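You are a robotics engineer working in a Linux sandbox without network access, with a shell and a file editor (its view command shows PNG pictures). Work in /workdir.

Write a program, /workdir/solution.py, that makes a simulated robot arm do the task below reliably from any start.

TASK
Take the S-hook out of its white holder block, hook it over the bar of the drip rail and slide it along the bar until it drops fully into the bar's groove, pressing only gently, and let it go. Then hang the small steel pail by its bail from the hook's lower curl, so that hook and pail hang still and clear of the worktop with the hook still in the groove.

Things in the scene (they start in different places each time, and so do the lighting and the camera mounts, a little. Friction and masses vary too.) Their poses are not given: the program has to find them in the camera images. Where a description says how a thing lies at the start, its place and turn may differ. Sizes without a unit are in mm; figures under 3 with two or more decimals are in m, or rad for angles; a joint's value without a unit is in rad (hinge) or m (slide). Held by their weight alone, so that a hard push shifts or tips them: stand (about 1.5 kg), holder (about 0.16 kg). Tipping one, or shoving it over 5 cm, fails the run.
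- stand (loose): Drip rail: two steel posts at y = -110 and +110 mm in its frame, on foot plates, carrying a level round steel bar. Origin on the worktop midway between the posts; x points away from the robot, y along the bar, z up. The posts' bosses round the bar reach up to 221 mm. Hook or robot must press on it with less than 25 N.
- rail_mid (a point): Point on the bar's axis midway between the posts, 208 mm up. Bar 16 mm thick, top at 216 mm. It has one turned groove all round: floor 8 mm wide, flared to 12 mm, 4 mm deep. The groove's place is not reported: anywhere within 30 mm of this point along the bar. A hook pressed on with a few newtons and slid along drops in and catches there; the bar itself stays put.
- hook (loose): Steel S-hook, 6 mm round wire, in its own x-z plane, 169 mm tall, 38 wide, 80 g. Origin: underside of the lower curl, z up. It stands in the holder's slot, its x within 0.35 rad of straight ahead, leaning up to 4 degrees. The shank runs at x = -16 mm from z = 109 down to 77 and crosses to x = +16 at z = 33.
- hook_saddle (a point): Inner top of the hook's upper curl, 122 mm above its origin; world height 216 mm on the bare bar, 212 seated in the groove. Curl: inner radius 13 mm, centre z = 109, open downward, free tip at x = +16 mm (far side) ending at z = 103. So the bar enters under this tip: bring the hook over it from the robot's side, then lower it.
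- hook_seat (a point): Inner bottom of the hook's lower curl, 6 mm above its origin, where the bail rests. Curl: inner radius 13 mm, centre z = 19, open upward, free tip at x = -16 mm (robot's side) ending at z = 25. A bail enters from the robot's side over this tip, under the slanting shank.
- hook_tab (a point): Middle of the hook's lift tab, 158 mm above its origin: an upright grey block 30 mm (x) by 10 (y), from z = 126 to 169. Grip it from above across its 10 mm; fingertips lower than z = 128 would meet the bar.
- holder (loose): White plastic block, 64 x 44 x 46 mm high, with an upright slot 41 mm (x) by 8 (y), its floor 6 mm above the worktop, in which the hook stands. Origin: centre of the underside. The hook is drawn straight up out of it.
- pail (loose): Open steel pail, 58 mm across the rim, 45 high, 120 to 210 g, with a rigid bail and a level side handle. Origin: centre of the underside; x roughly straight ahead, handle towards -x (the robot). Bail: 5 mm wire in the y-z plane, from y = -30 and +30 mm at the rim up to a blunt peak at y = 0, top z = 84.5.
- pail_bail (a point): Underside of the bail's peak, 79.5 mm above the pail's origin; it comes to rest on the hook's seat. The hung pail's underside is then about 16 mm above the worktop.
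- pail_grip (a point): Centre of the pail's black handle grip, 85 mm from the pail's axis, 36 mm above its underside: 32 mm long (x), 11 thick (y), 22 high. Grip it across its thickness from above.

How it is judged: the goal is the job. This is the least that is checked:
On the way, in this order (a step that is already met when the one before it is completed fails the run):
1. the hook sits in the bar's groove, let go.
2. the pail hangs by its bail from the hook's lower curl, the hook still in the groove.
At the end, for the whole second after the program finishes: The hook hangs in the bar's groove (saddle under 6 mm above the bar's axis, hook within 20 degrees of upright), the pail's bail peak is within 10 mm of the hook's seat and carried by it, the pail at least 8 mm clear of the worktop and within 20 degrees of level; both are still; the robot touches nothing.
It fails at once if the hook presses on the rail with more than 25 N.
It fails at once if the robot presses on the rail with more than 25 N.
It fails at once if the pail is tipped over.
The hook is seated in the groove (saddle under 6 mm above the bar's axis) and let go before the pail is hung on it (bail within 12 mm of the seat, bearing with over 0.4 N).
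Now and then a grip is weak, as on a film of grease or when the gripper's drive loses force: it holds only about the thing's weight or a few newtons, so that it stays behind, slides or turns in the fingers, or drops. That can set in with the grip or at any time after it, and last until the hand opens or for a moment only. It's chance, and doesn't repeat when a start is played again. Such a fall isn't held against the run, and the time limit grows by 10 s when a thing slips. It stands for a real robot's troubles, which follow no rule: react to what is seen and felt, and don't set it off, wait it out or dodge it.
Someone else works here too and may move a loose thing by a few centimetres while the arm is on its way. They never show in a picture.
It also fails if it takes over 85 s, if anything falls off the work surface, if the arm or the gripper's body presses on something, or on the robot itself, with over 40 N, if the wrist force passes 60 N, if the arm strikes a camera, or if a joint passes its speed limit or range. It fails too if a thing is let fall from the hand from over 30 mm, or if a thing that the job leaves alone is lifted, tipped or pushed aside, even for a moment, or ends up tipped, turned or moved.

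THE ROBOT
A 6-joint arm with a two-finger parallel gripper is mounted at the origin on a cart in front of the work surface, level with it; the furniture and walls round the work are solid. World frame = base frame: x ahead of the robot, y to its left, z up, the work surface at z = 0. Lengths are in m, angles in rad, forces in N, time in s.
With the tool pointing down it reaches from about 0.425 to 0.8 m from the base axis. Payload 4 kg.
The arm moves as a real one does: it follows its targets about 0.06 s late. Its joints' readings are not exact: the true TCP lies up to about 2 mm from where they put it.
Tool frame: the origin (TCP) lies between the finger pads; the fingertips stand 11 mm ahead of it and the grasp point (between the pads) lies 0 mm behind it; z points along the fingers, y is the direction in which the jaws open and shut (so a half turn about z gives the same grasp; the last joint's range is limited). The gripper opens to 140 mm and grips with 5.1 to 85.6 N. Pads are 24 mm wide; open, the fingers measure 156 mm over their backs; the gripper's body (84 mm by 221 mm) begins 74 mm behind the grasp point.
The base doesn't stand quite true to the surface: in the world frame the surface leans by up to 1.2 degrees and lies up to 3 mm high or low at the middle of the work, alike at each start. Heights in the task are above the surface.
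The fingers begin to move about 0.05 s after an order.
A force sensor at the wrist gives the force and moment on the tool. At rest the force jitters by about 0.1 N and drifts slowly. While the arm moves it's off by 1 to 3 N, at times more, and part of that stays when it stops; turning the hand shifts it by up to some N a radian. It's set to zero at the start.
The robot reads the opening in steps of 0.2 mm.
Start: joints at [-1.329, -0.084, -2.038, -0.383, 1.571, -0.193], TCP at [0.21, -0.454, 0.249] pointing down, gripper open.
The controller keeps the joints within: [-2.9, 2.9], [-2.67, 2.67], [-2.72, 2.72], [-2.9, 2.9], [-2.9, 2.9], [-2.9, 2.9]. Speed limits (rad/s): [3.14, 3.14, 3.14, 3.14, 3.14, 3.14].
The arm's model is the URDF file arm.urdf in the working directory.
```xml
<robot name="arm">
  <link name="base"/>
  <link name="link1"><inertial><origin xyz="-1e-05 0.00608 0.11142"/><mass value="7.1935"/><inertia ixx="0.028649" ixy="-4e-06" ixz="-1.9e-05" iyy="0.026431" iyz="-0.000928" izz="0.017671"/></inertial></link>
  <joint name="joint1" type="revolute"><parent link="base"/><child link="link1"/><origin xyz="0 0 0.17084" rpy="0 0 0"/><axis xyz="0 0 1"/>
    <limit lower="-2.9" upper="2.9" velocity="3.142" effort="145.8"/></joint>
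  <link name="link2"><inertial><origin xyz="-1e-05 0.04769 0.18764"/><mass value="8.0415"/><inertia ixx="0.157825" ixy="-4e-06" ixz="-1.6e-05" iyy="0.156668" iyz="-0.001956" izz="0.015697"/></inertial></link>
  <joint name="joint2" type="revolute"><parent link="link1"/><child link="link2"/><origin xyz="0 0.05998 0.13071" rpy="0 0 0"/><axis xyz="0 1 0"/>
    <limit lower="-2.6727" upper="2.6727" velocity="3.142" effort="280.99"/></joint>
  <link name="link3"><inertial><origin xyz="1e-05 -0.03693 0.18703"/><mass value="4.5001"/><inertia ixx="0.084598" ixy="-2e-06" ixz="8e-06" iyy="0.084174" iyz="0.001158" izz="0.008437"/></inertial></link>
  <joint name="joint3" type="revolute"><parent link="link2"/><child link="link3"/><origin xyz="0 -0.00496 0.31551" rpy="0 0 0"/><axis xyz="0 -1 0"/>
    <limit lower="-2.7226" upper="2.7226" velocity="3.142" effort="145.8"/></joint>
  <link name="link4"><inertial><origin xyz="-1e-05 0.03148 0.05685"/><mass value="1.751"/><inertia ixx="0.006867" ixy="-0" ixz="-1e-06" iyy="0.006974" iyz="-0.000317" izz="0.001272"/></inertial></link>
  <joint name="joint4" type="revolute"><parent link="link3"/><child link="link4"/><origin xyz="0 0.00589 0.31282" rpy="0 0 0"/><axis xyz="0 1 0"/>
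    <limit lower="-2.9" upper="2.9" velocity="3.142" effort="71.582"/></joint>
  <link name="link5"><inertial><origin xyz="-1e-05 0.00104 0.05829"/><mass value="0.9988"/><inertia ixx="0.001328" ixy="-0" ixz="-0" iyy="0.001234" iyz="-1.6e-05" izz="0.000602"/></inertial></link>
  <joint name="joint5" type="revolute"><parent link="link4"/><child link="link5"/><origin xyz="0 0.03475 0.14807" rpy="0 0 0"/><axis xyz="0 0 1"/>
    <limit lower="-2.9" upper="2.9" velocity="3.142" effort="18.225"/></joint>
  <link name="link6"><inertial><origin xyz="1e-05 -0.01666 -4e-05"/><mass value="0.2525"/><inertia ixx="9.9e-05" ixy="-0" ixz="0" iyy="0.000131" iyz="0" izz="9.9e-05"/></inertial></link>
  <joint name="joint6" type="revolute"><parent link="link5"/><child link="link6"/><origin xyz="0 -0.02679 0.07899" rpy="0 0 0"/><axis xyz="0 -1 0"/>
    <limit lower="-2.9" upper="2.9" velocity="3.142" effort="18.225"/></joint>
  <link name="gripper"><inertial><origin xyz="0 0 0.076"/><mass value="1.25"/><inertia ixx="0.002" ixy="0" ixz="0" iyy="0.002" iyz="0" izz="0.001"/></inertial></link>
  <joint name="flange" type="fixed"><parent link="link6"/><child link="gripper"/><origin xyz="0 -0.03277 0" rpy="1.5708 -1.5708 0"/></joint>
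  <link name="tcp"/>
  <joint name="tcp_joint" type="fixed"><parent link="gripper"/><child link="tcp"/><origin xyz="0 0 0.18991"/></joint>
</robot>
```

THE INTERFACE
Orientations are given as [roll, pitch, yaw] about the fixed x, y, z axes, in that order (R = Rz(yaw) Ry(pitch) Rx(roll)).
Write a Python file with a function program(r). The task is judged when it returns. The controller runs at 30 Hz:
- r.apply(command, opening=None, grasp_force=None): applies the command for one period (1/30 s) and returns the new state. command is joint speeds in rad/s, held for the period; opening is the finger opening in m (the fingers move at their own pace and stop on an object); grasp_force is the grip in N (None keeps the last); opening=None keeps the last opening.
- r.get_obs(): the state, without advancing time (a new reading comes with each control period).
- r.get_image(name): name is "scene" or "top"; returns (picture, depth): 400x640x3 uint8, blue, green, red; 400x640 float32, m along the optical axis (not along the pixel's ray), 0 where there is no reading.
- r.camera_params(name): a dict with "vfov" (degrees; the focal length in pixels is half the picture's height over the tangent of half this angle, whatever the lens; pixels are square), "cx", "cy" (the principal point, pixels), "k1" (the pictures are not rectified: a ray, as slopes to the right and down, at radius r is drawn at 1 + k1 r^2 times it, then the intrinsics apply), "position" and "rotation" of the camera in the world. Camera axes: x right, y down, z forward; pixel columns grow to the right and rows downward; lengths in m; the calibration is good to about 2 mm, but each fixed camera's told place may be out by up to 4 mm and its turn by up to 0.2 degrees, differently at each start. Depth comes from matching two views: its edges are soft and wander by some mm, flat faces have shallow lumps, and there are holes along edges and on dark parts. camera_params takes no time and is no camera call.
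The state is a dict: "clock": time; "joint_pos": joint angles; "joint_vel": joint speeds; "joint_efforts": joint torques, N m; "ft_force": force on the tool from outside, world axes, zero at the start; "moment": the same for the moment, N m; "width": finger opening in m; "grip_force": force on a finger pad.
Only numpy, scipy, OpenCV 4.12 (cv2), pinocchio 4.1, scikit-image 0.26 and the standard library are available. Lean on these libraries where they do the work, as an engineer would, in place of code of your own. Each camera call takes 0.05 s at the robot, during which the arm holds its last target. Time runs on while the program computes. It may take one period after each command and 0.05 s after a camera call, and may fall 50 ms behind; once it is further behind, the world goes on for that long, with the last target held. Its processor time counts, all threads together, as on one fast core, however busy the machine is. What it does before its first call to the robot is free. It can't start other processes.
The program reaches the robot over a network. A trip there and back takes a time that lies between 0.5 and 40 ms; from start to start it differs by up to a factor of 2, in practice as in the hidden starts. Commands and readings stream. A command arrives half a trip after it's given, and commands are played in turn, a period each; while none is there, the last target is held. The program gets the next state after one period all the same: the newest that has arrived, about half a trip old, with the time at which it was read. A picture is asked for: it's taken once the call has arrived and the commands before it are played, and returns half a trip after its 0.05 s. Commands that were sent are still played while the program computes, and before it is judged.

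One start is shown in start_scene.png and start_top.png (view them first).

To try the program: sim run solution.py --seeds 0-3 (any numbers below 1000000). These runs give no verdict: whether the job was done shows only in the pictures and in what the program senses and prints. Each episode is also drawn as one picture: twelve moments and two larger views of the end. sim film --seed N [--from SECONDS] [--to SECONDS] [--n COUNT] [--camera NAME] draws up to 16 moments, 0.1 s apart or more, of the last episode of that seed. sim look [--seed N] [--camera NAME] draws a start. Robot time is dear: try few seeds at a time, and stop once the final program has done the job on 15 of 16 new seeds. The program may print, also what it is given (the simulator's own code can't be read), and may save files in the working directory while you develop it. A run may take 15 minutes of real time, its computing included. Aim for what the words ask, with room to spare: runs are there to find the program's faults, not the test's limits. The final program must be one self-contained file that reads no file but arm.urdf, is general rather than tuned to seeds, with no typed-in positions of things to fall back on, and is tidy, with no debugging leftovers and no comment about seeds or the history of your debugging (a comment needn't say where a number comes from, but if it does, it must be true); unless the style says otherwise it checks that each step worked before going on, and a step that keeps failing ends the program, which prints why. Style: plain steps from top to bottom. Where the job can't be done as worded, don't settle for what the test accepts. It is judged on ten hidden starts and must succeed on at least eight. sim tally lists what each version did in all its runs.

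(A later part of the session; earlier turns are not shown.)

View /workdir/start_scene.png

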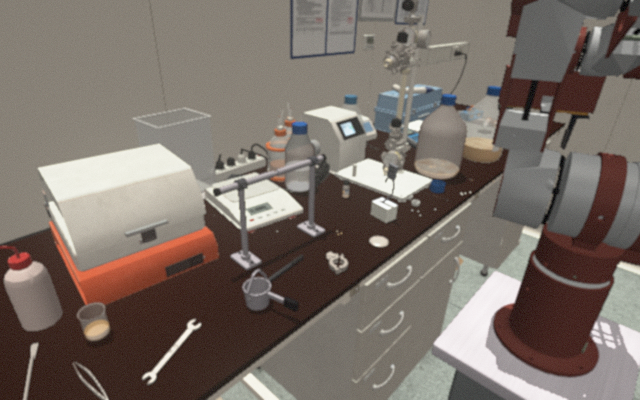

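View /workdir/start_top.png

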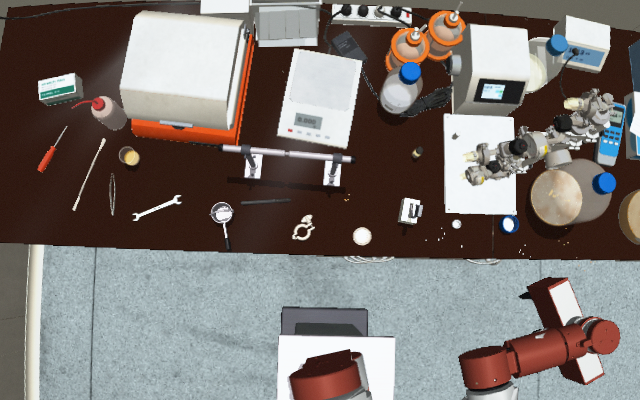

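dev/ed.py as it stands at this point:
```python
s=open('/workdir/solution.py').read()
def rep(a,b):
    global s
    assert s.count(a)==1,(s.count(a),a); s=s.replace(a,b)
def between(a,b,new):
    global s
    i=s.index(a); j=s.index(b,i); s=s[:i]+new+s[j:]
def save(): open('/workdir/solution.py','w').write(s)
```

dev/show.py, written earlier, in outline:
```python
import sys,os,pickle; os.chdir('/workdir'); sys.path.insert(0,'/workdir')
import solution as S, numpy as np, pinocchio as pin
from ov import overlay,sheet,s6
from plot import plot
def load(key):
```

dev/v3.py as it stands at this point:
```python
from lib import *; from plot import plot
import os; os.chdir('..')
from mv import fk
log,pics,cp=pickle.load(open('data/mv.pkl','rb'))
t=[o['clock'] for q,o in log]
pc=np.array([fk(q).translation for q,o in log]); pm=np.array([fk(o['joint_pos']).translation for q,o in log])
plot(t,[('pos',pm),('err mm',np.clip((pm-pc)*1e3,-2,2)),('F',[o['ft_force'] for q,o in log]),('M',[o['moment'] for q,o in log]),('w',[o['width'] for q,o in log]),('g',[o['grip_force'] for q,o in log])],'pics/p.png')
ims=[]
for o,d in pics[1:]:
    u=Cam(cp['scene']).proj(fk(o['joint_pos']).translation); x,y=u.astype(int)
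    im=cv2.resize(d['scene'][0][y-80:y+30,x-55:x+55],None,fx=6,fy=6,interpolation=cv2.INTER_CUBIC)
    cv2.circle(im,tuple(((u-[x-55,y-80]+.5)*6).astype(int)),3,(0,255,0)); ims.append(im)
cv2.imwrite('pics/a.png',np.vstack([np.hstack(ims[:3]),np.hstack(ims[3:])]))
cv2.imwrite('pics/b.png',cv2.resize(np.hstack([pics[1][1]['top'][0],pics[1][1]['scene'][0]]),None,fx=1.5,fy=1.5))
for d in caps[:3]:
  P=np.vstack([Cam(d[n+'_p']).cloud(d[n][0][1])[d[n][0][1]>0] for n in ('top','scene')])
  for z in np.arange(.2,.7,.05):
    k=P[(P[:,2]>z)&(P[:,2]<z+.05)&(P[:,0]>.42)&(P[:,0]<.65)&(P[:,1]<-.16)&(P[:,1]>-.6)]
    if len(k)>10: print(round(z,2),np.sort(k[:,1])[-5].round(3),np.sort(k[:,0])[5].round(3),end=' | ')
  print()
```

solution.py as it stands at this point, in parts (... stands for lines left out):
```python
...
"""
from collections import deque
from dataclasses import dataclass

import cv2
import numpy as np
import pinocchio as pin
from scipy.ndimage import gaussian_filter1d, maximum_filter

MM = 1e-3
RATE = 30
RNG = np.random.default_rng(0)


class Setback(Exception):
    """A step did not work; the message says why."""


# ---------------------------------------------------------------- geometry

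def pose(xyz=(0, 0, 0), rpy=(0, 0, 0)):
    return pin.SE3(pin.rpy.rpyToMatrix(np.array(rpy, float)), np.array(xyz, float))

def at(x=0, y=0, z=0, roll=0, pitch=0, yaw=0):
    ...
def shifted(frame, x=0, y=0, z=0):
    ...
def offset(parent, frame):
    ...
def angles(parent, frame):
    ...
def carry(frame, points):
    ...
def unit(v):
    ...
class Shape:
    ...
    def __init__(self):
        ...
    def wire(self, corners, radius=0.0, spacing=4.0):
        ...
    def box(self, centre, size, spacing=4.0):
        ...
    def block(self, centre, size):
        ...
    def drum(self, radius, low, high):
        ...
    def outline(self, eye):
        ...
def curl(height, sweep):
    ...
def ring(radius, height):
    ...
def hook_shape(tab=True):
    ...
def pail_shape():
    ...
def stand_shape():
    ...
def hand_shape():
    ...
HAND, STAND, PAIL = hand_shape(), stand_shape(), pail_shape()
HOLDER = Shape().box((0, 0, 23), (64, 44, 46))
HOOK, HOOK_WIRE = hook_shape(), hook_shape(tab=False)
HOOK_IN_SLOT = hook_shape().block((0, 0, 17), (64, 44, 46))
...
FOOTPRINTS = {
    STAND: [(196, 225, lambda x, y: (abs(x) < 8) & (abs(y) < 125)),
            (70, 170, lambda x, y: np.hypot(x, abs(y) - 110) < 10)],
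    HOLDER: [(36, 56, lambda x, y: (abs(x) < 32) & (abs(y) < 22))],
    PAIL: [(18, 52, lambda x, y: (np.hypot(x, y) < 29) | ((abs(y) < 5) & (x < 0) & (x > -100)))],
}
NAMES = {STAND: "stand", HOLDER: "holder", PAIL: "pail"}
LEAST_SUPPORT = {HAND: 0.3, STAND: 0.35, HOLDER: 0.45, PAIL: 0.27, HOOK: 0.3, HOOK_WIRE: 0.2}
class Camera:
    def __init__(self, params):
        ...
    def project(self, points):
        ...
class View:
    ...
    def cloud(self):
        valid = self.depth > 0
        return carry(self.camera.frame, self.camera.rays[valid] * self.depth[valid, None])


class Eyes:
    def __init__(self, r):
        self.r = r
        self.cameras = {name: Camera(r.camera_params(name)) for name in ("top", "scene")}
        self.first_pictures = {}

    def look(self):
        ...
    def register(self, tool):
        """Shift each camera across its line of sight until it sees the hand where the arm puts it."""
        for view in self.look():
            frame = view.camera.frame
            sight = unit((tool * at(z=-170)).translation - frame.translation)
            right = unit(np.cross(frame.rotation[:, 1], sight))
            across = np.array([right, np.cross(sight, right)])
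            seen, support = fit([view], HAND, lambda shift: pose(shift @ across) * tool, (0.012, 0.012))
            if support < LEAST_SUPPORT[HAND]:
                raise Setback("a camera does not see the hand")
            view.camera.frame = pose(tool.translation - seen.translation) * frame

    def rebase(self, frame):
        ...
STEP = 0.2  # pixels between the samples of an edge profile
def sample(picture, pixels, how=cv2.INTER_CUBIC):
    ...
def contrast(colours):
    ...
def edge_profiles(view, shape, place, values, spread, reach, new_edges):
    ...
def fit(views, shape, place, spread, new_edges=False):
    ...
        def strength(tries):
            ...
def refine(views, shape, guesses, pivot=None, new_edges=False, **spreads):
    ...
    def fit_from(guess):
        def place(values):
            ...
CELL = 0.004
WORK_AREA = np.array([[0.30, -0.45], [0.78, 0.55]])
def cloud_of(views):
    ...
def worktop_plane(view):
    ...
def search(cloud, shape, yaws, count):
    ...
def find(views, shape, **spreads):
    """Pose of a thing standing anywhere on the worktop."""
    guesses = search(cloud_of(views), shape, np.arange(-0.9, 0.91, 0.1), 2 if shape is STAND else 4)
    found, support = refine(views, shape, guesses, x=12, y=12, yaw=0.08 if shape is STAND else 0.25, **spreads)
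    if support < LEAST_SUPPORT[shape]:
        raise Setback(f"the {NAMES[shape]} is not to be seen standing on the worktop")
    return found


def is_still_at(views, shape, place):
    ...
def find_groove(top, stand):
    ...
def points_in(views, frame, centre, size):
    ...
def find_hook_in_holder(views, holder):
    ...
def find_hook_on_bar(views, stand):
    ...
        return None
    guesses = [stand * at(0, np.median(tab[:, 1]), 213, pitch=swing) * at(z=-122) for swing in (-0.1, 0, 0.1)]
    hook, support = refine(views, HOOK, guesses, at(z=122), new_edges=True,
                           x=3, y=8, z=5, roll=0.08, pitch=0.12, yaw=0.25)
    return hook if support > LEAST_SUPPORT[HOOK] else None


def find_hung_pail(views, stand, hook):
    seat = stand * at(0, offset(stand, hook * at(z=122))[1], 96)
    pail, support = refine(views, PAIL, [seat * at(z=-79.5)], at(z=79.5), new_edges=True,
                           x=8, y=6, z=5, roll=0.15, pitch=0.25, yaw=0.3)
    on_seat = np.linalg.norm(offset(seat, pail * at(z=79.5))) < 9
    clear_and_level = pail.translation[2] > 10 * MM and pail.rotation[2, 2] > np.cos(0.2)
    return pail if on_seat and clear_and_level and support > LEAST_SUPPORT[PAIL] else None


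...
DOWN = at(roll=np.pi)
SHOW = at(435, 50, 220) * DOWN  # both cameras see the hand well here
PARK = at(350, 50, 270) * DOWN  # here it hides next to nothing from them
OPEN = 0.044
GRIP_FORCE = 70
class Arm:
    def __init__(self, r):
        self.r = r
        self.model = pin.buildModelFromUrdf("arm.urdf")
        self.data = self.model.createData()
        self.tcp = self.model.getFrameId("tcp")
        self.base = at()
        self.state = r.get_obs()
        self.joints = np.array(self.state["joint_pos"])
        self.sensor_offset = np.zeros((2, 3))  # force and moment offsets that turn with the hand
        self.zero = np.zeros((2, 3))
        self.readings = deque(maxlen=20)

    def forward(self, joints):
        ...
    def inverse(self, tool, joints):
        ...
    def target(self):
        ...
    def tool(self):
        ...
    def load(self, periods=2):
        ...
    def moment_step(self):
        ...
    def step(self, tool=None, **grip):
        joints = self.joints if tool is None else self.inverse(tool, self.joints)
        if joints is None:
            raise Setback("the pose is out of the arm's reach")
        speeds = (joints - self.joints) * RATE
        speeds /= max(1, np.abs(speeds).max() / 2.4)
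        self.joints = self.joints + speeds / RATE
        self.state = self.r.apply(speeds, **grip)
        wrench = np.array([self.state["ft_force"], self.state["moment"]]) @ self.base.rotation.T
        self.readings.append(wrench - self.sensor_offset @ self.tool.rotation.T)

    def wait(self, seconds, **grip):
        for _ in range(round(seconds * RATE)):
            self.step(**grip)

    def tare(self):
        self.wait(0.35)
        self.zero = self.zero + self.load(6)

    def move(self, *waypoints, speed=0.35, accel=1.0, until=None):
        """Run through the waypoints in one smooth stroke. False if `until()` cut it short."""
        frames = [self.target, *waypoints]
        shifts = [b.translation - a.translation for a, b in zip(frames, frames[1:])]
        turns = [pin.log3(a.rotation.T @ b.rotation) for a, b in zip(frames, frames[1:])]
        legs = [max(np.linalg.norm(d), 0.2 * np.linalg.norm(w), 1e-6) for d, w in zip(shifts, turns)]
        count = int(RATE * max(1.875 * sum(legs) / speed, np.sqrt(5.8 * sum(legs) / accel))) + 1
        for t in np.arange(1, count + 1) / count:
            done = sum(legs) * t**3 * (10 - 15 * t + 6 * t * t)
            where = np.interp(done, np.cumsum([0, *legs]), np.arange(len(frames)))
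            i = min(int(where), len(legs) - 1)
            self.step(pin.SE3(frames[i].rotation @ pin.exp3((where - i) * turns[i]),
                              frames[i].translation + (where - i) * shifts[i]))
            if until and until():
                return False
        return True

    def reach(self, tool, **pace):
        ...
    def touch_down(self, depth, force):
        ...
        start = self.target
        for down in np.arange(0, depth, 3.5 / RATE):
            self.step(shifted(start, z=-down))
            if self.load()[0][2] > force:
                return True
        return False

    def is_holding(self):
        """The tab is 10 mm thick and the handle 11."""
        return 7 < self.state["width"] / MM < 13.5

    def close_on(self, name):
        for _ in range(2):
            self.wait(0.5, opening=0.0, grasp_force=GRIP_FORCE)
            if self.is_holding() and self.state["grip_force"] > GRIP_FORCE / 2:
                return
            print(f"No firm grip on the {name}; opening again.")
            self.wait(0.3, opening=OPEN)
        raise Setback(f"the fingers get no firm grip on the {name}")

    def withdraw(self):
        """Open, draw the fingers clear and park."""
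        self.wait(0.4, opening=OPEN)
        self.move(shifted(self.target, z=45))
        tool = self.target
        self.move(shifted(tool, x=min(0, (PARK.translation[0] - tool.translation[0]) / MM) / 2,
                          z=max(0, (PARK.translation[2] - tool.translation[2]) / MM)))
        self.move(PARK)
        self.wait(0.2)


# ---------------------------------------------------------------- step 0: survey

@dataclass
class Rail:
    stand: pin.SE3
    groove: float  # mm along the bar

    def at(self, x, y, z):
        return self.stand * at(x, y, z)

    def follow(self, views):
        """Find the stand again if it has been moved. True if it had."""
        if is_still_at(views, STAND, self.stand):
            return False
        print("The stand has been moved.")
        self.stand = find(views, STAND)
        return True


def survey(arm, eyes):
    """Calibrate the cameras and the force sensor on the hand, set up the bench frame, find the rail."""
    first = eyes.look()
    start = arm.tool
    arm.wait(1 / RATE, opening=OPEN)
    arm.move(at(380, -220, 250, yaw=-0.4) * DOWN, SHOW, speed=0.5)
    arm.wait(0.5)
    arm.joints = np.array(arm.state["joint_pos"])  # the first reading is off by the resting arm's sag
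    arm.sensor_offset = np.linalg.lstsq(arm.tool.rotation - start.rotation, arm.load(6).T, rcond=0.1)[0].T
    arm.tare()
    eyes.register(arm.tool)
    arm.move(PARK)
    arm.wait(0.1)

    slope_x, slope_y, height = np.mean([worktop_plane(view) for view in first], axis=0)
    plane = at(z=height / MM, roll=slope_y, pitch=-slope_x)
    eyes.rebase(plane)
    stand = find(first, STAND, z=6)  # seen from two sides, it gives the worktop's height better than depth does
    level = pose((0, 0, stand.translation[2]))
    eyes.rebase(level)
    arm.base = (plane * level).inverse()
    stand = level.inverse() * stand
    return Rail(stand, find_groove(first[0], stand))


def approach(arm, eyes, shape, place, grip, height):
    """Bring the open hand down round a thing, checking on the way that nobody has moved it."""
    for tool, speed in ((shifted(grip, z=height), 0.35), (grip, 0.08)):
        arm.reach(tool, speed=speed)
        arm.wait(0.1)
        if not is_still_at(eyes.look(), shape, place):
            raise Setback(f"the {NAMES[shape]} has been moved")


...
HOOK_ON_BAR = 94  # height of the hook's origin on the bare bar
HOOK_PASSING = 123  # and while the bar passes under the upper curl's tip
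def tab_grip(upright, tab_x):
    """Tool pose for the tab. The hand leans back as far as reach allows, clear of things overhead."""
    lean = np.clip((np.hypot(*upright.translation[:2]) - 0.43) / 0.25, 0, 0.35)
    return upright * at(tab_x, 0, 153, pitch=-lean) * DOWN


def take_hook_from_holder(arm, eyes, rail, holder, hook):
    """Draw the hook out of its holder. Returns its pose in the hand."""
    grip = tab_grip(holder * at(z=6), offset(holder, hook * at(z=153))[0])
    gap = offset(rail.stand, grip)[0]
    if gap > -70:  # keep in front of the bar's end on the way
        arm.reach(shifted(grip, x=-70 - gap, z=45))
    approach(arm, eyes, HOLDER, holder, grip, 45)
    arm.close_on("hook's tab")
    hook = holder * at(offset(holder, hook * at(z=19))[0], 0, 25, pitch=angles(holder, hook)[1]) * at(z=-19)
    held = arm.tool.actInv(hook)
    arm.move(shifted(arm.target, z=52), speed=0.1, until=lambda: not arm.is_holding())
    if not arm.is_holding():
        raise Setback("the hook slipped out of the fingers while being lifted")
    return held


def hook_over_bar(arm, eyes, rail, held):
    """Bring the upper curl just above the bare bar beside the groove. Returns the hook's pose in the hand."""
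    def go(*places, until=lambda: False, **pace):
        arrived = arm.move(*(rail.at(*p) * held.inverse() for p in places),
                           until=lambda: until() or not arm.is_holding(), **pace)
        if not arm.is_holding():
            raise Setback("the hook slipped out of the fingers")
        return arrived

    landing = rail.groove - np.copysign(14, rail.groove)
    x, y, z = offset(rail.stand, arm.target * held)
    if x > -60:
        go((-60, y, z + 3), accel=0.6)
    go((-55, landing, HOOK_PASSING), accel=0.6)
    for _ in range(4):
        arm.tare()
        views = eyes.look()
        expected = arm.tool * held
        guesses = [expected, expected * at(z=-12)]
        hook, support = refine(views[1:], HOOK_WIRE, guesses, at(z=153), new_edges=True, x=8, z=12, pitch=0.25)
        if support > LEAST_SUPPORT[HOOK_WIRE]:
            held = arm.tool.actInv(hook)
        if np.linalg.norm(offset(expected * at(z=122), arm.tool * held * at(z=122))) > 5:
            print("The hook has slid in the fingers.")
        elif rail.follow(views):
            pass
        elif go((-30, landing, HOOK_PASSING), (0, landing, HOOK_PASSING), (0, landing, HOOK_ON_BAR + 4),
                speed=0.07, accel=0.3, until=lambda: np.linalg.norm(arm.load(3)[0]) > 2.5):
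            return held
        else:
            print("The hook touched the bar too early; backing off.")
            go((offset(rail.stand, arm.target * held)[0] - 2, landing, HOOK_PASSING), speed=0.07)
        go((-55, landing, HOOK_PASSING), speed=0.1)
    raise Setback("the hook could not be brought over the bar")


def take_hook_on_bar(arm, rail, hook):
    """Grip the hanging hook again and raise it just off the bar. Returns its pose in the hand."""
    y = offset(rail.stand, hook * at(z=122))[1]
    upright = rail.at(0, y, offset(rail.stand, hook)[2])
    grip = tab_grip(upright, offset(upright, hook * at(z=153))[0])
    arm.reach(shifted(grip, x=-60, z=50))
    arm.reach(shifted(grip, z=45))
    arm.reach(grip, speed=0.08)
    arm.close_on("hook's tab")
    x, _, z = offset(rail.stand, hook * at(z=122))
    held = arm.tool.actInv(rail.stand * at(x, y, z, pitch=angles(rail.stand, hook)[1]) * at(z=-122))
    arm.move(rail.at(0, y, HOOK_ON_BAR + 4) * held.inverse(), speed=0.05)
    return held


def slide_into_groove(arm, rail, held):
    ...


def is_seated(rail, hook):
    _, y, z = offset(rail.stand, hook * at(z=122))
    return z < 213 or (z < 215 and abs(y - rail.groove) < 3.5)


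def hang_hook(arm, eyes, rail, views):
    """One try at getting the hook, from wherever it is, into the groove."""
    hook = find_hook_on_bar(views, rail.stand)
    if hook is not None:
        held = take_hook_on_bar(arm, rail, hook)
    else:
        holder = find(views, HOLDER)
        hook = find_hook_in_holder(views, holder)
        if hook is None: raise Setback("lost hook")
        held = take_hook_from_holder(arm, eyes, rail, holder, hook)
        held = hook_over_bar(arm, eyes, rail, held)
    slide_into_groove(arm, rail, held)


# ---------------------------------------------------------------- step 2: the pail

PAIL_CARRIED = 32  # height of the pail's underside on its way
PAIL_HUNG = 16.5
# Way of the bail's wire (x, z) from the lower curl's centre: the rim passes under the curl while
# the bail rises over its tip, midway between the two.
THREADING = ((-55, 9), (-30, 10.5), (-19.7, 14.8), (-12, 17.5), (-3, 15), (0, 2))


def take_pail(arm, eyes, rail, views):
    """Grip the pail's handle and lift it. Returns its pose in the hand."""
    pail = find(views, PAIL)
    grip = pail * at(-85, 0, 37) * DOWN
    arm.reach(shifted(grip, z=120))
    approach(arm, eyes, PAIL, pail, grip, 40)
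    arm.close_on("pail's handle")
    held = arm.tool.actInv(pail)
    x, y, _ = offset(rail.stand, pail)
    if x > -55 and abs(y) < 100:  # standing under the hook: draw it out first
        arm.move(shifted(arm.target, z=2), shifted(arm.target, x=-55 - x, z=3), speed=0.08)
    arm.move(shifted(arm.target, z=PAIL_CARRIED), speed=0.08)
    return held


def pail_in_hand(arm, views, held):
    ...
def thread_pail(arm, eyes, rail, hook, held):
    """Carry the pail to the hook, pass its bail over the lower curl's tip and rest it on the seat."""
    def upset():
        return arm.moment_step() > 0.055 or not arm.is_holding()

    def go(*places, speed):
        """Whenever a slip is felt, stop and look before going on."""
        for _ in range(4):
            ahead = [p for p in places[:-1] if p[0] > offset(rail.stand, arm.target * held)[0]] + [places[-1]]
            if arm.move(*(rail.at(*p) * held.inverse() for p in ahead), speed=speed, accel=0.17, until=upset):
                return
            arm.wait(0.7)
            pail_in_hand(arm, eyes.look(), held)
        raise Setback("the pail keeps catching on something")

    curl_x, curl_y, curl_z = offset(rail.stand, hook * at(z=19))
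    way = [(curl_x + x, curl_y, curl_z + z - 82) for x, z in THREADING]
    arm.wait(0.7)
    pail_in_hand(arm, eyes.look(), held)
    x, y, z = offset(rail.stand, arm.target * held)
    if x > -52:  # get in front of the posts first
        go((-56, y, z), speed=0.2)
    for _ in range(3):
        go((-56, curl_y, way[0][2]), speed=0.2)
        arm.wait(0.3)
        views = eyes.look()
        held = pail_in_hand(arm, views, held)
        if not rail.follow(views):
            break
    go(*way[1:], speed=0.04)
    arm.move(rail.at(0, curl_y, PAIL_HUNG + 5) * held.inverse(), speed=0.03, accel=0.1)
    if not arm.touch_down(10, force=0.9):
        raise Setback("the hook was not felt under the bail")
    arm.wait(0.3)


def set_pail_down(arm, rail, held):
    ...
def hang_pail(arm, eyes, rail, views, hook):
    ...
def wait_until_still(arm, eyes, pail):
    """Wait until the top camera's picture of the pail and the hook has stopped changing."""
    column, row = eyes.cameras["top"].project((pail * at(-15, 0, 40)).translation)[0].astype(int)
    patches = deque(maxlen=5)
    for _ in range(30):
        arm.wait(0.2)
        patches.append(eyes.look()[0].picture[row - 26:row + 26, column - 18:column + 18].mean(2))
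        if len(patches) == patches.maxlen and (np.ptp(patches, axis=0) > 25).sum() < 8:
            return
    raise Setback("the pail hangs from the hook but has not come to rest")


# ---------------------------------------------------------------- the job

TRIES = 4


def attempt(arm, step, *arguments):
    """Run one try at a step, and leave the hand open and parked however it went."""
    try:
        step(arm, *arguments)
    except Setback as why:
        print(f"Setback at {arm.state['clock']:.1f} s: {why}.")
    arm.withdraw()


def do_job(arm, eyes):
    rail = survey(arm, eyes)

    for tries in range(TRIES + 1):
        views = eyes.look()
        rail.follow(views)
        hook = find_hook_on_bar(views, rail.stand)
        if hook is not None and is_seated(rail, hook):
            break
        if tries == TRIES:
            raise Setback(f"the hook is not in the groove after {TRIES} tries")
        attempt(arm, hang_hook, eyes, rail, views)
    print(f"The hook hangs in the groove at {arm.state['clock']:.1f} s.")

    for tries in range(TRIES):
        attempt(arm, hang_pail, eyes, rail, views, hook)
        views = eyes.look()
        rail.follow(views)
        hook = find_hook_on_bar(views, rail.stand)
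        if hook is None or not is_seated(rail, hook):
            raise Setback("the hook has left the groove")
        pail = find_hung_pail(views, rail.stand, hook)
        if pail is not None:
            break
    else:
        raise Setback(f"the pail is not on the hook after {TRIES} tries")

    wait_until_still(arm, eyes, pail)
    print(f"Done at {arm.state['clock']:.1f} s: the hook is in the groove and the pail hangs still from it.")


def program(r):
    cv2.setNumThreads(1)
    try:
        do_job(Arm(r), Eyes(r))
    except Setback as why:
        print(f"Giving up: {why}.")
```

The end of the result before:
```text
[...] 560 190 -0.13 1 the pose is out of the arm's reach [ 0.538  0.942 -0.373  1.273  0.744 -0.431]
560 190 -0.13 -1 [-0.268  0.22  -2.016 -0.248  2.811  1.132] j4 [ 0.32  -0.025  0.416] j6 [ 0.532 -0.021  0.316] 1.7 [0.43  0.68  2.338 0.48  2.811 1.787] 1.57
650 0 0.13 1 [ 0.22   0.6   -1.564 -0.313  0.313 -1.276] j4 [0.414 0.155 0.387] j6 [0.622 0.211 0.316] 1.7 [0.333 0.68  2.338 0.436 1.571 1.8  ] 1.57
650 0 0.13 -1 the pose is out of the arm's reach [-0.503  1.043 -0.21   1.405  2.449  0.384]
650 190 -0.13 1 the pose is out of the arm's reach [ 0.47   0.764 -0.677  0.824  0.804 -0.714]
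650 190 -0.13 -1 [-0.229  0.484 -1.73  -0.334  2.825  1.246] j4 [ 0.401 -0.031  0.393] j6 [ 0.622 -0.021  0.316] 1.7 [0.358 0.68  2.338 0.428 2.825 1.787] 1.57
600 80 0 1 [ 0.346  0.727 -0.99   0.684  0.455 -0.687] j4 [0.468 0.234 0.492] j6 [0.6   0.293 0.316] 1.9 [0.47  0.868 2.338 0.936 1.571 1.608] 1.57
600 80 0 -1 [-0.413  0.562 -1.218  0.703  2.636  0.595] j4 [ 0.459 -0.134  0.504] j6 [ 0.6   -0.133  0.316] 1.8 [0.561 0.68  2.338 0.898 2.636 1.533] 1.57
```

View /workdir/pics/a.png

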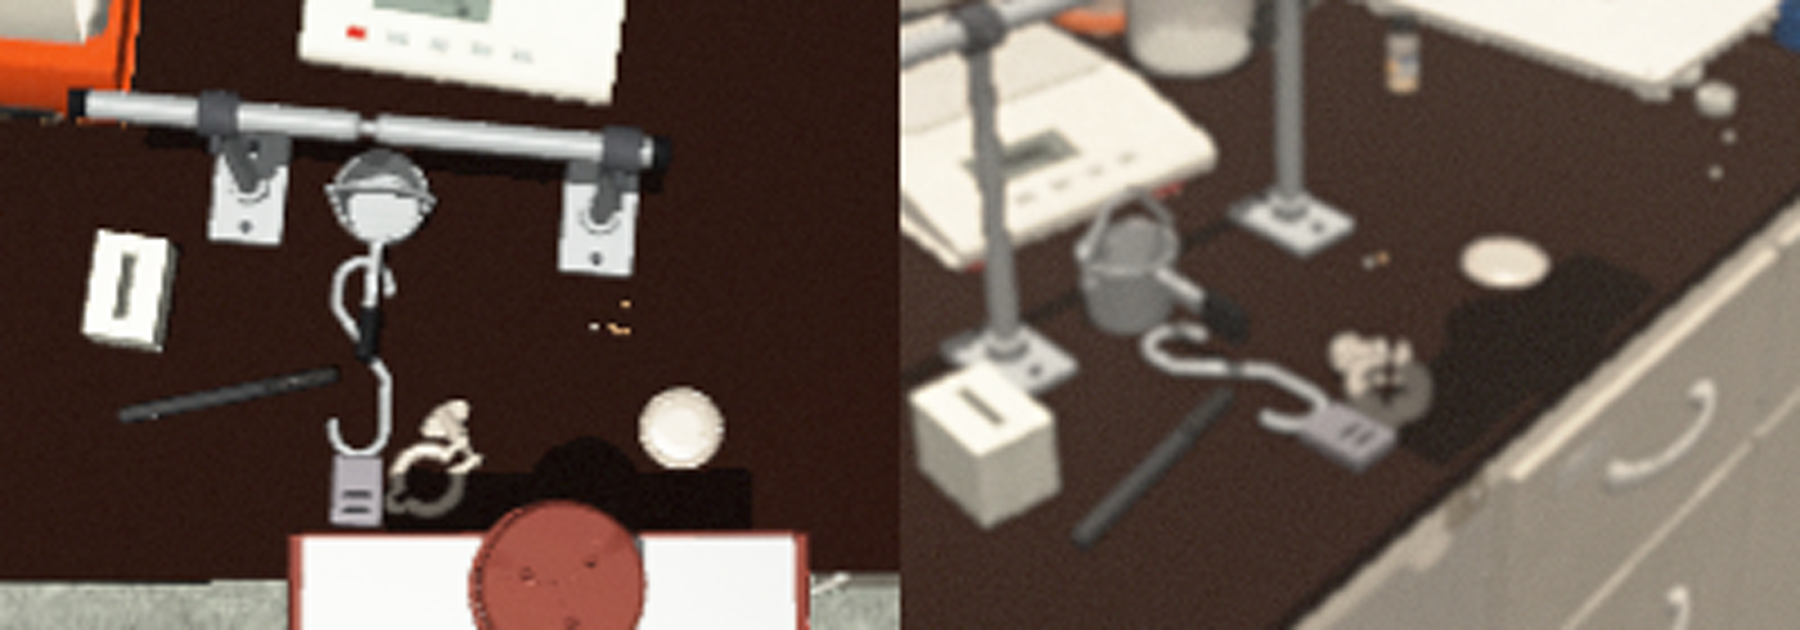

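```bash
cd /workdir/dev; sim tally; python3 - <<'E'
from ed import *
import ed
rep('''    """A step did not work; the message says why."""
''','''    """A step did not work but can be tried again; the message says why."""


class GiveUp(Exception):
    """The job cannot go on; the message says why. The hand stays as it is."""
''')
rep("from scipy.ndimage import gaussian_filter1d, maximum_filter\n","from scipy.ndimage import gaussian_filter1d, maximum_filter\nfrom scipy.spatial import KDTree\n")
rep('''raise Setback("a camera does not''','''raise GiveUp("a camera does not''')
rep('''raise Setback("the pose is out of the arm's reach")''','''raise GiveUp("a pose is out of the arm's reach")''')
rep('''        raise Setback(f"the {NAMES[shape]} is not to be seen standing on the worktop")
''','''        raise GiveUp(f"the {NAMES[shape]} is not to be seen standing on the worktop")
''')
rep('''        return carry(self.camera.frame, self.camera.rays[valid] * self.depth[valid, None])
''','''        return carry(self.camera.frame, self.camera.rays[valid] * self.depth[valid, None])

    def low_points(self, mask):
        """Where the masked pixels lie, for those that show something flat on the worktop."""
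        frame = self.camera.frame
        rays = self.camera.rays[mask] @ frame.rotation.T
        depth = (0.005 - frame.translation[2]) / rays[:, 2]
        points = frame.translation + rays * depth[:, None]
        return points[np.abs(self.depth[mask] - depth) < 0.02]
''')
rep('''def find_hung_pail''','''def find_hook_lying(views):
    """A fallen hook: a long patch that is new in the top picture, either end first, either face up."""
    top = views[0]
    new = (np.abs(top.picture - top.first_picture).max(2) > 25).astype(np.uint8)
    count, labels, stats, _ = cv2.connectedComponentsWithStats(cv2.morphologyEx(new, cv2.MORPH_CLOSE, np.ones((7, 7))))
    guesses = []
    for label in np.flatnonzero(stats[1:, cv2.CC_STAT_AREA] > 120) + 1:
        points = top.low_points((labels == label) & (new > 0))[:, :2] / MM
        if len(points) < 100:
            continue
        middle = points.mean(0)
        axis = np.linalg.svd(points - middle, full_matrices=False)[2][0]
        for way in (axis, -axis):
            reach = (points - middle) @ way
            if np.ptp(reach) > 110:
                end = at(*(middle + way * reach.max()), 5.5, yaw=np.arctan2(way[1], way[0]), pitch=np.pi / 2)
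                guesses += [end * at(z=-169, yaw=face) for face in (-np.pi / 2, np.pi / 2)]
    if not guesses:
        return None
    hook, _ = refine(views[:1], HOOK, guesses, at(z=120), new_edges=True, x=10, z=8, pitch=0.15)
    hook, support = refine(views, HOOK, [hook], at(z=147), new_edges=True, x=2, y=3, z=2, roll=0.05, pitch=0.02)
    return hook if support > LEAST_SUPPORT[HOOK] else None


def find_obstacles(views):
    """Points on tall things (but not the parked hand), and on flat things that have lain there all along."""
    cloud = cloud_of(views)
    cloud = cloud[(cloud[:, 2] > 0.03) & ((cloud[:, 0] > 0.42) | (cloud[:, 2] < 0.24))]
    cells, counts = np.unique(np.rint(cloud / 0.008), axis=0, return_counts=True)
    top = views[0]
    pixels = top.camera.project(cloud_of(views[:1])[::20])[0]
    worktop = np.median(sample(top.picture, pixels[None])[0], axis=0)
    odd = [np.abs(picture - worktop).max(2) > 30 for picture in (top.picture, top.first_picture)]
    flat = cv2.morphologyEx((odd[0] & odd[1]).astype(np.uint8), cv2.MORPH_OPEN, np.ones((2, 2))) > 0
    return np.vstack([cells[counts > 2] * 0.008, top.low_points(flat)])


def find_hung_pail''')
rep("    count, labels, stats, _ = cv2.connectedComponentsWithStats(cv2.morphologyEx(new, cv2.MORPH_CLOSE, np.ones((7, 7))))","    _, labels, stats, _ = cv2.connectedComponentsWithStats(cv2.morphologyEx(new, cv2.MORPH_CLOSE, np.ones((7, 7))))")
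rep("speed=0.35, accel=1.0, until","speed=0.55, accel=1.8, until")
rep("DOWN, SHOW, speed=0.5)","DOWN, SHOW, speed=0.6)")
rep("((shifted(grip, z=height), 0.35), (grip, 0.08))","((shifted(grip, z=height), 0.55), (grip, 0.1))")
rep('''        self.readings = deque(maxlen=20)
''','''        self.readings = deque(maxlen=20)
        self.thickness = 0  # of the thing last gripped, mm
''')
between('    def is_holding','# ---------------------------------------------------------------- step 0','''    def is_holding(self):
        return abs(self.state["width"] / MM - self.thickness) < 3

    def close_on(self, name, thickness):
        self.thickness = thickness
        for _ in range(2):
            self.wait(0.5, opening=0.0, grasp_force=GRIP_FORCE)
            if self.is_holding() and self.state["grip_force"] > GRIP_FORCE / 2:
                return
            print(f"No firm grip on the {name}; opening again.")
            self.wait(0.3, opening=OPEN)
        raise Setback(f"the fingers get no firm grip on the {name}")

    def withdraw(self):
        """Open, draw the fingers clear and park."""
        self.wait(0.35, opening=OPEN)
        if np.linalg.norm(offset(PARK, self.target)) > 1:
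            self.move(self.target * at(z=-45))
            back, _, up = (PARK.translation - self.target.translation) / MM
            self.move(shifted(self.target, x=min(0, back) / 2, z=max(0, up)))
            self.move(PARK)
        self.wait(0.2)


def lean_for(place):
    """How far the hand can lean back at a place before the arm folds up too tightly."""
    return np.clip((np.hypot(*place.translation[:2]) - 0.43) / 0.25, -0.2, 0.35)


def hand_fits(tool, opening, obstacles):
    """Whether the hand, opened so far, can come straight along its fingers to `tool`."""
    x, y, z = (carry(tool.inverse(), obstacles) / MM).T
    fingers = (abs(x) < 15) & (abs(y) < opening / MM / 2 + 10)
    body = (x > -67) & (x < 35) & (abs(y) < 120) & (z < -66)
    wrist = (np.hypot(x, y) < 50) & (z < -180)
    bearing = np.arctan2(tool.translation[1], tool.translation[0])
    in_range = 0.41 < np.hypot(*(tool * at(z=-250)).translation[:2]) < 0.75 and abs(bearing - angles(at(), tool)[2]) < 2.65
    return in_range and not ((fingers | body | wrist) & (z > -450)).any()


''')
ed.s=ed.s.replace('''close_on("hook's tab")''','''close_on("hook's tab", 10)''').replace('''close_on("pail's handle")''','''close_on("pail's handle", 11)''')
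rep('''    lean = np.clip((np.hypot(*upright.translation[:2]) - 0.43) / 0.25, 0, 0.35)
    return upright * at(tab_x, 0, 153, pitch=-lean) * DOWN
''','''    return upright * at(tab_x, 0, 153, pitch=-lean_for(upright)) * DOWN
''')
between('def hook_over_bar','def take_hook_on_bar','''def flat_grip(hook):
    """Tool pose for a lying hook: straight down on the tab, across its width, fingertips on the worktop."""
    x, y, _ = (hook * at(z=153)).translation / MM
    along = hook.rotation[:, 2]
    return at(x, y, 11, yaw=np.arctan2(-along[1], -along[0])) * DOWN


def drag_hook_clear(arm, rail, hook, obstacles):
    """Press the closed fingertips on a lying hook's tab and draw it to where the hand can grip it."""
    nearest = KDTree(obstacles[obstacles[:, 2] < 0.04, :2])
    outline = carry(hook, HOOK.samples[::4, :3])[:, :2]
    gap = min(nearest.query(outline)[0].min(), 0.006) - 0.001

    def works(shift):
        way = outline + np.linspace(0.1, 1, 12)[:, None, None] * shift * MM
        grip = flat_grip(shifted(hook, *shift))
        return (grip.translation[0] > 0.41 and nearest.query(way)[0].min() > gap
                and all(hand_fits(shifted(grip, x, y), OPEN + 0.01, obstacles) for x in (-6, 6) for y in (-6, 6)))

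    shifts = sorted(np.mgrid[-170:61:10, -80:81:10].reshape(2, -1).T, key=np.linalg.norm)
    shift = next(filter(works, shifts), None)
    tab = hook * at(z=148)

    def pressing(place, lean):
        height = tab.translation[2] / MM + 5 + 11 * np.cos(lean) + 12 * abs(np.sin(lean))
        return at(*place.translation[:2] / MM, height, pitch=-lean, yaw=angles(at(), rail.stand)[2]) * DOWN

    leans = [lean for lean in (0, 0.15, -0.15, 0.3, 0.45) if hand_fits(pressing(tab, lean), 0, obstacles)]
    if shift is None or not leans:
        raise GiveUp("the hook has fallen where the hand cannot get at it")
    press = pressing(tab, leans[0])
    arm.wait(1 / RATE, opening=0.0)
    arm.reach(press * at(z=-230))
    arm.reach(shifted(press, z=5))
    if not arm.touch_down(10, force=2.0):
        raise Setback("the fallen hook was not felt under the fingertips")
    start, lift = arm.target, 0.0
    end_lean = min(leans[0], lean_for(shifted(tab, *shift)))
    count = int(np.linalg.norm(shift) / 45 * RATE) + 10
    for s in (1 - np.cos(np.linspace(0, np.pi, count))) / 2:
        lift += np.clip(0.9 * (arm.load()[0][2] - 5), -3, 3) / RATE
        tool = pressing(shifted(tab, *(s * shift)), leans[0] + s * (end_lean - leans[0]))
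        arm.step(shifted(tool, z=lift + (start.translation[2] - press.translation[2]) / MM))
    arm.move(shifted(arm.target, z=20))


def take_hook_lying(arm, rail, hook):
    """Pick up a lying hook and turn it along the bar. Returns, in the hand, the pose to treat as the hook's.

    Held so, the hook is hung with the hand coming from the side. For the hand to clear the bar
    and stay within reach the hook is turned a little about its saddle, and swings plumb when let go.
    """
    grip = flat_grip(hook)
    arm.reach(shifted(grip, z=250, x=min(0, 440 - grip.translation[0] / MM)))
    arm.reach(shifted(grip, z=250))
    arm.reach(shifted(grip, z=18))
    arm.reach(shifted(grip, z=4), speed=0.03)
    if not arm.touch_down(8, force=1.5):
        raise Setback("the worktop was not felt beside the fallen hook")
    arm.move(shifted(arm.target, z=1.2))
    arm.close_on("fallen hook", 30)
    held = arm.tool.actInv(hook)

    side = np.sign(hook.rotation[2, 1])
    x, y, _ = grip.translation / MM
    clear_x, bar_y = min(420, rail.stand.translation[0] / MM - 190), rail.stand.translation[1] / MM
    yaws = np.linspace(angles(at(), grip)[2], side * np.pi / 2, 3)
    strokes = ([at(x, y, 140, yaw=yaws[0])], [at(min(x, clear_x), y, 155, yaw=yaws[0])],
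               [at(clear_x, y, 290, yaw=yaws[0])],
               [at(clear_x, (y + bar_y) / 2, 290, yaw=yaws[1]), at(clear_x, bar_y, 290, yaw=yaws[2])])
    for stroke in strokes:
        if not arm.move(*(p * DOWN for p in stroke), speed=0.4, until=lambda: not arm.is_holding()):
            raise Setback("the hook slipped out of the fingers")
    return held * at(z=122) * at(roll=side * 0.3, yaw=side * 0.13).inverse() * at(z=-122)


def hook_in_hand(arm, views, held):
    """The pose in the hand of a hook gripped from above, as the scene camera sees it."""
    expected = arm.tool * held
    hook, support = refine(views[1:], HOOK_WIRE, [expected, expected * at(z=-12)], at(z=153), new_edges=True,
                           x=8, z=12, pitch=0.25)
    return arm.tool.actInv(hook) if support > LEAST_SUPPORT[HOOK_WIRE] else held


def hook_over_bar(arm, eyes, rail, held, in_view):
    """Bring the upper curl just above the bare bar beside the groove. Returns the hook's pose in the hand."""
    def go(*places, until=lambda: False, **pace):
        arrived = arm.move(*(rail.at(*p) * held.inverse() for p in places),
                           until=lambda: until() or not arm.is_holding(), **pace)
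        if not arm.is_holding():
            raise Setback("the hook slipped out of the fingers")
        return arrived

    landing = rail.groove - np.copysign(13, rail.groove)
    x, y, z = offset(rail.stand, arm.target * held)
    if x > -60:  # get in front of the bar first
        go((-60, y, z + 3), accel=1.0)
    for _ in range(5):
        go((-55, landing, HOOK_PASSING), speed=0.4, accel=1.0)
        arm.tare()
        if in_view:
            views = eyes.look()
            before, held = held, hook_in_hand(arm, views, held)
            if np.linalg.norm(offset(before * at(z=122), held * at(z=122))) > 5:
                print("The hook has slid in the fingers.")
                continue
            if rail.follow(views):
                continue
        arrived = go((-30, landing, HOOK_PASSING), (0, landing, HOOK_PASSING), (0, landing, HOOK_ON_BAR + 3.5),
                     speed=0.08, accel=0.3, until=lambda: np.linalg.norm(arm.load(3)[0]) > 2.5)
        if arrived and (not in_view or is_still_at(eyes.look(), STAND, rail.stand)):
            return held
        print("The hook is not clear over the bar; backing off.")
        go((offset(rail.stand, arm.target * held)[0] - 2, landing, HOOK_PASSING), speed=0.08)
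    raise GiveUp("the hook could not be brought over the bar")


''')
between('def hang_hook','# ---------------------------------------------------------------- step 2','''def hang_hook(arm, eyes, rail, views):
    """One try at getting the hook, from wherever it is, into the groove."""
    holder = find(views, HOLDER)
    if (hook := find_hook_in_holder(views, holder)) is not None:
        held = take_hook_from_holder(arm, eyes, rail, holder, hook)
        held = hook_over_bar(arm, eyes, rail, held, in_view=True)
    elif (hook := find_hook_on_bar(views, rail.stand)) is not None:
        held = take_hook_on_bar(arm, rail, hook)
    elif (hook := find_hook_lying(views)) is not None:
        obstacles = find_obstacles(views)
        if not hand_fits(flat_grip(hook), OPEN, obstacles):
            print("The hook has fallen; drawing it clear.")
            drag_hook_clear(arm, rail, hook, obstacles)
            return
        print("The hook has fallen; picking it up.")
        held = take_hook_lying(arm, rail, hook)
        held = hook_over_bar(arm, eyes, rail, held, in_view=False)
    else:
        raise Setback("the hook is nowhere to be seen")
    slide_into_groove(arm, rail, held)


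''')
between('    curl_x, curl_y, curl_z','    go(*way[1:]','''    def way():
        x, y, z = offset(rail.stand, hook * at(z=19))
        return [(x + dx, y, z + dz - 82) for dx, dz in THREADING]

    start = arm.target
    arm.wait(0.65)
    pail_in_hand(arm, eyes.look(), held)
    x, y, z = offset(rail.stand, arm.target * held)
    if x > -52:  # get in front of the posts first
        go((-56, y, z), speed=0.25)
    for _ in range(3):
        go((-56, *way()[0][1:]), speed=0.25)
        arm.wait(0.25)
        views = eyes.look()
        held = pail_in_hand(arm, views, held)
        if not rail.follow(views):
            break
        hook = find_hook_on_bar(views, rail.stand)
        if hook is None or not is_seated(rail, hook):
            x, y, z = offset(rail.stand, start * held)
            go((min(x, -56), y, z), speed=0.4)
            raise Setback("the hook has left the groove, so the pail is put back")
''')
rep("go(*way[1:], speed=0.04)","go(*way()[1:], speed=0.045)")
rep("rail.at(0, curl_y, PAIL_HUNG + 5)","rail.at(0, way()[0][1], PAIL_HUNG + 4.5)")
rep("accel=0.17, until=upset","accel=0.25, until=upset")
rep('''    raise Setback("the pail hangs from the hook but''','''    raise GiveUp("the pail hangs from the hook but''')
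between('TRIES = 4','zzzz' if 0 else 'def program','''TRIES = 5


def attempt(arm, step, *arguments):
    """Run one try at a step, and leave the hand open and parked however it went."""
    try:
        step(arm, *arguments)
    except Setback as why:
        print(f"Setback at {arm.state['clock']:.1f} s: {why}.")
    arm.withdraw()


def seat_hook(arm, eyes, rail, views):
    """Try until the hook is seen hanging in the groove. Returns the last views and the hook's pose."""
    for tries in range(TRIES + 1):
        rail.follow(views)
        hook = find_hook_on_bar(views, rail.stand)
        if hook is not None and is_seated(rail, hook):
            if tries:
                print(f"The hook hangs in the groove at {arm.state['clock']:.1f} s.")
            return views, hook
        if tries < TRIES:
            attempt(arm, hang_hook, eyes, rail, views)
            views = eyes.look()
    raise GiveUp(f"the hook is not in the groove after {TRIES} tries")


def do_job(arm, eyes):
    rail = survey(arm, eyes)
    views, hook = seat_hook(arm, eyes, rail, eyes.look())
    for _ in range(TRIES):
        attempt(arm, hang_pail, eyes, rail, views, hook)
        views, hook = seat_hook(arm, eyes, rail, eyes.look())
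        pail = find_hung_pail(views, rail.stand, hook)
        if pail is not None:
            wait_until_still(arm, eyes, pail)
            return
    raise GiveUp(f"the pail is not on the hook after {TRIES} tries")


''')
ed.s=ed.s[:ed.s.index('def program')]+'''def program(r):
    cv2.setNumThreads(1)
    try:
        do_job(Arm(r), Eyes(r))
        print("Done: the hook is in the groove and the pail hangs still from it.")
    except GiveUp as why:
        print(f"Giving up: {why}.")
'''
save()
E
cat > t6.py <<'E'
from show import *
from solution import *
import time
L=load('1285'); n=len(L['shots']); V=[view(L,n-2),view(L,n-1)]
t=time.process_time(); h=find_hook_lying(V); print(s6(h),time.process_time()-t); ob=find_obstacles(V); print(len(ob),time.process_time()-t)
print(s6(flat_grip(h)),hand_fits(flat_grip(h),OPEN,ob))
im=np.zeros((480,1000,3),np.uint8)
for p in ob: cv2.circle(im,(int(550-p[1]*1e3),int(780-p[0]*1e3)),1,(0,255,0) if p[2]<.02 else (0,0,255),-1)
for p in carry(h,HOOK.samples[:,:3]): cv2.circle(im,(int(550-p[1]*1e3),int(780-p[0]*1e3)),1,(255,255,255),-1)
cv2.imwrite('pics/a.png',np.hstack([overlay(v,[(HOOK,h)]) for v in V]+[im]))
class R:
    def __init__(s): s.q=np.array([-1.329,-0.084,-2.038,-0.383,1.571,-0.193]); s.v=0; s.Q=[]
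    def get_obs(s): return dict(joint_pos=s.q,ft_force=np.zeros(3),moment=np.zeros(3),width=.03,grip_force=70)
    def apply(s,v,**k): s.q=s.q+v/30; s.v=max(s.v,abs(v).max()); s.Q.append(s.q); return s.get_obs()
Arm.touch_down=lambda *a,**k:True
for sx,sy,syaw in ((560,0,-.13),(560,0,.13),(560,190,.13),(560,190,-.13),(650,0,.13),(650,190,-.13),(600,80,0)):
  for face in (1,-1):
   for hd in (np.pi,1.2):
    r=R(); arm=Arm(r); arm.move(PARK); arm.tare(); rail=Rail(at(sx,sy,0,yaw=syaw),10); r.v=0;r.Q=[]
    h=at(440,100,5,yaw=hd,pitch=np.pi/2)*at(z=-153,yaw=face*np.pi/2)
    try:
        held=take_hook_lying(arm,rail,h); real=flat_grip(h).actInv(h); hook_over_bar(arm,None,rail,held,False); T=arm.tool; q=r.q.copy(); j4=arm.data.oMi[4].translation.copy(); arm.withdraw()
        print(sx,sy,syaw,face,q,'j4',j4,'toolz',T.rotation[:,2],s6(rail.stand.actInv(T*real)),round(r.v,1),len(r.Q)//30,np.abs(r.Q).max(0)[[2,4,5]])
    except GiveUp as e: print(sx,sy,syaw,face,e,r.q)
E
python3 t6.py
```

View /workdir/pics/a.png

```text
version 1, dev/cap.py: 6 runs, on seeds 0-5; peak wrist force 0 N, highest fall 0 mm, largest shift of a thing to be left alone 0 mm
version 2, dev/mv.py: 1 runs, on seeds 0; peak wrist force 1 N, highest fall 0 mm, largest shift of a thing to be left alone 0 mm
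version 3, dev/wrapped.py: 1 runs, on seeds 0; peak wrist force 6 N, highest fall 0 mm, largest shift of a thing to be left alone 1 mm
version 4, dev/wrapped.py: 2 runs, on seeds 1,5; peak wrist force 4 N, highest fall 0 mm, largest shift of a thing to be left alone 1 mm
version 5, dev/wrapped.py: 4 runs, on seeds 2-4,6; peak wrist force 5 N, highest fall 0 mm, largest shift of a thing to be left alone 2 mm
version 6, dev/wrapped.py: 8 runs, on seeds 4,7-13; peak wrist force 6 N, highest fall 0 mm, largest shift of a thing to be left alone 2 mm
version 7, dev/wrapped.py: 10 runs, on seeds 9-10,14-21; peak wrist force 6 N, highest fall 53 mm, largest shift of a thing to be left alone 2 mm
The program as it stands hasn't run.
Traceback (most recent call last):
  File "/workdir/dev/t6.py", line 5, in <module>
    t=time.process_time(); h=find_hook_lying(V); print(s6(h),time.process_time()-t); ob=find_obstacles(V); print(len(ob),time.process_time()-t)
                                                       ~~^^^
  File "/workdir/dev/ov.py", line 13, in s6
    def s6(T): return np.r_[T.translation*1e3,np.degrees(pin.rpy.matrixToRpy(T.rotation))].round(1)
                            ^^^^^^^^^^^^^
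AttributeError: 'NoneType' object has no attribute 'translation'
```

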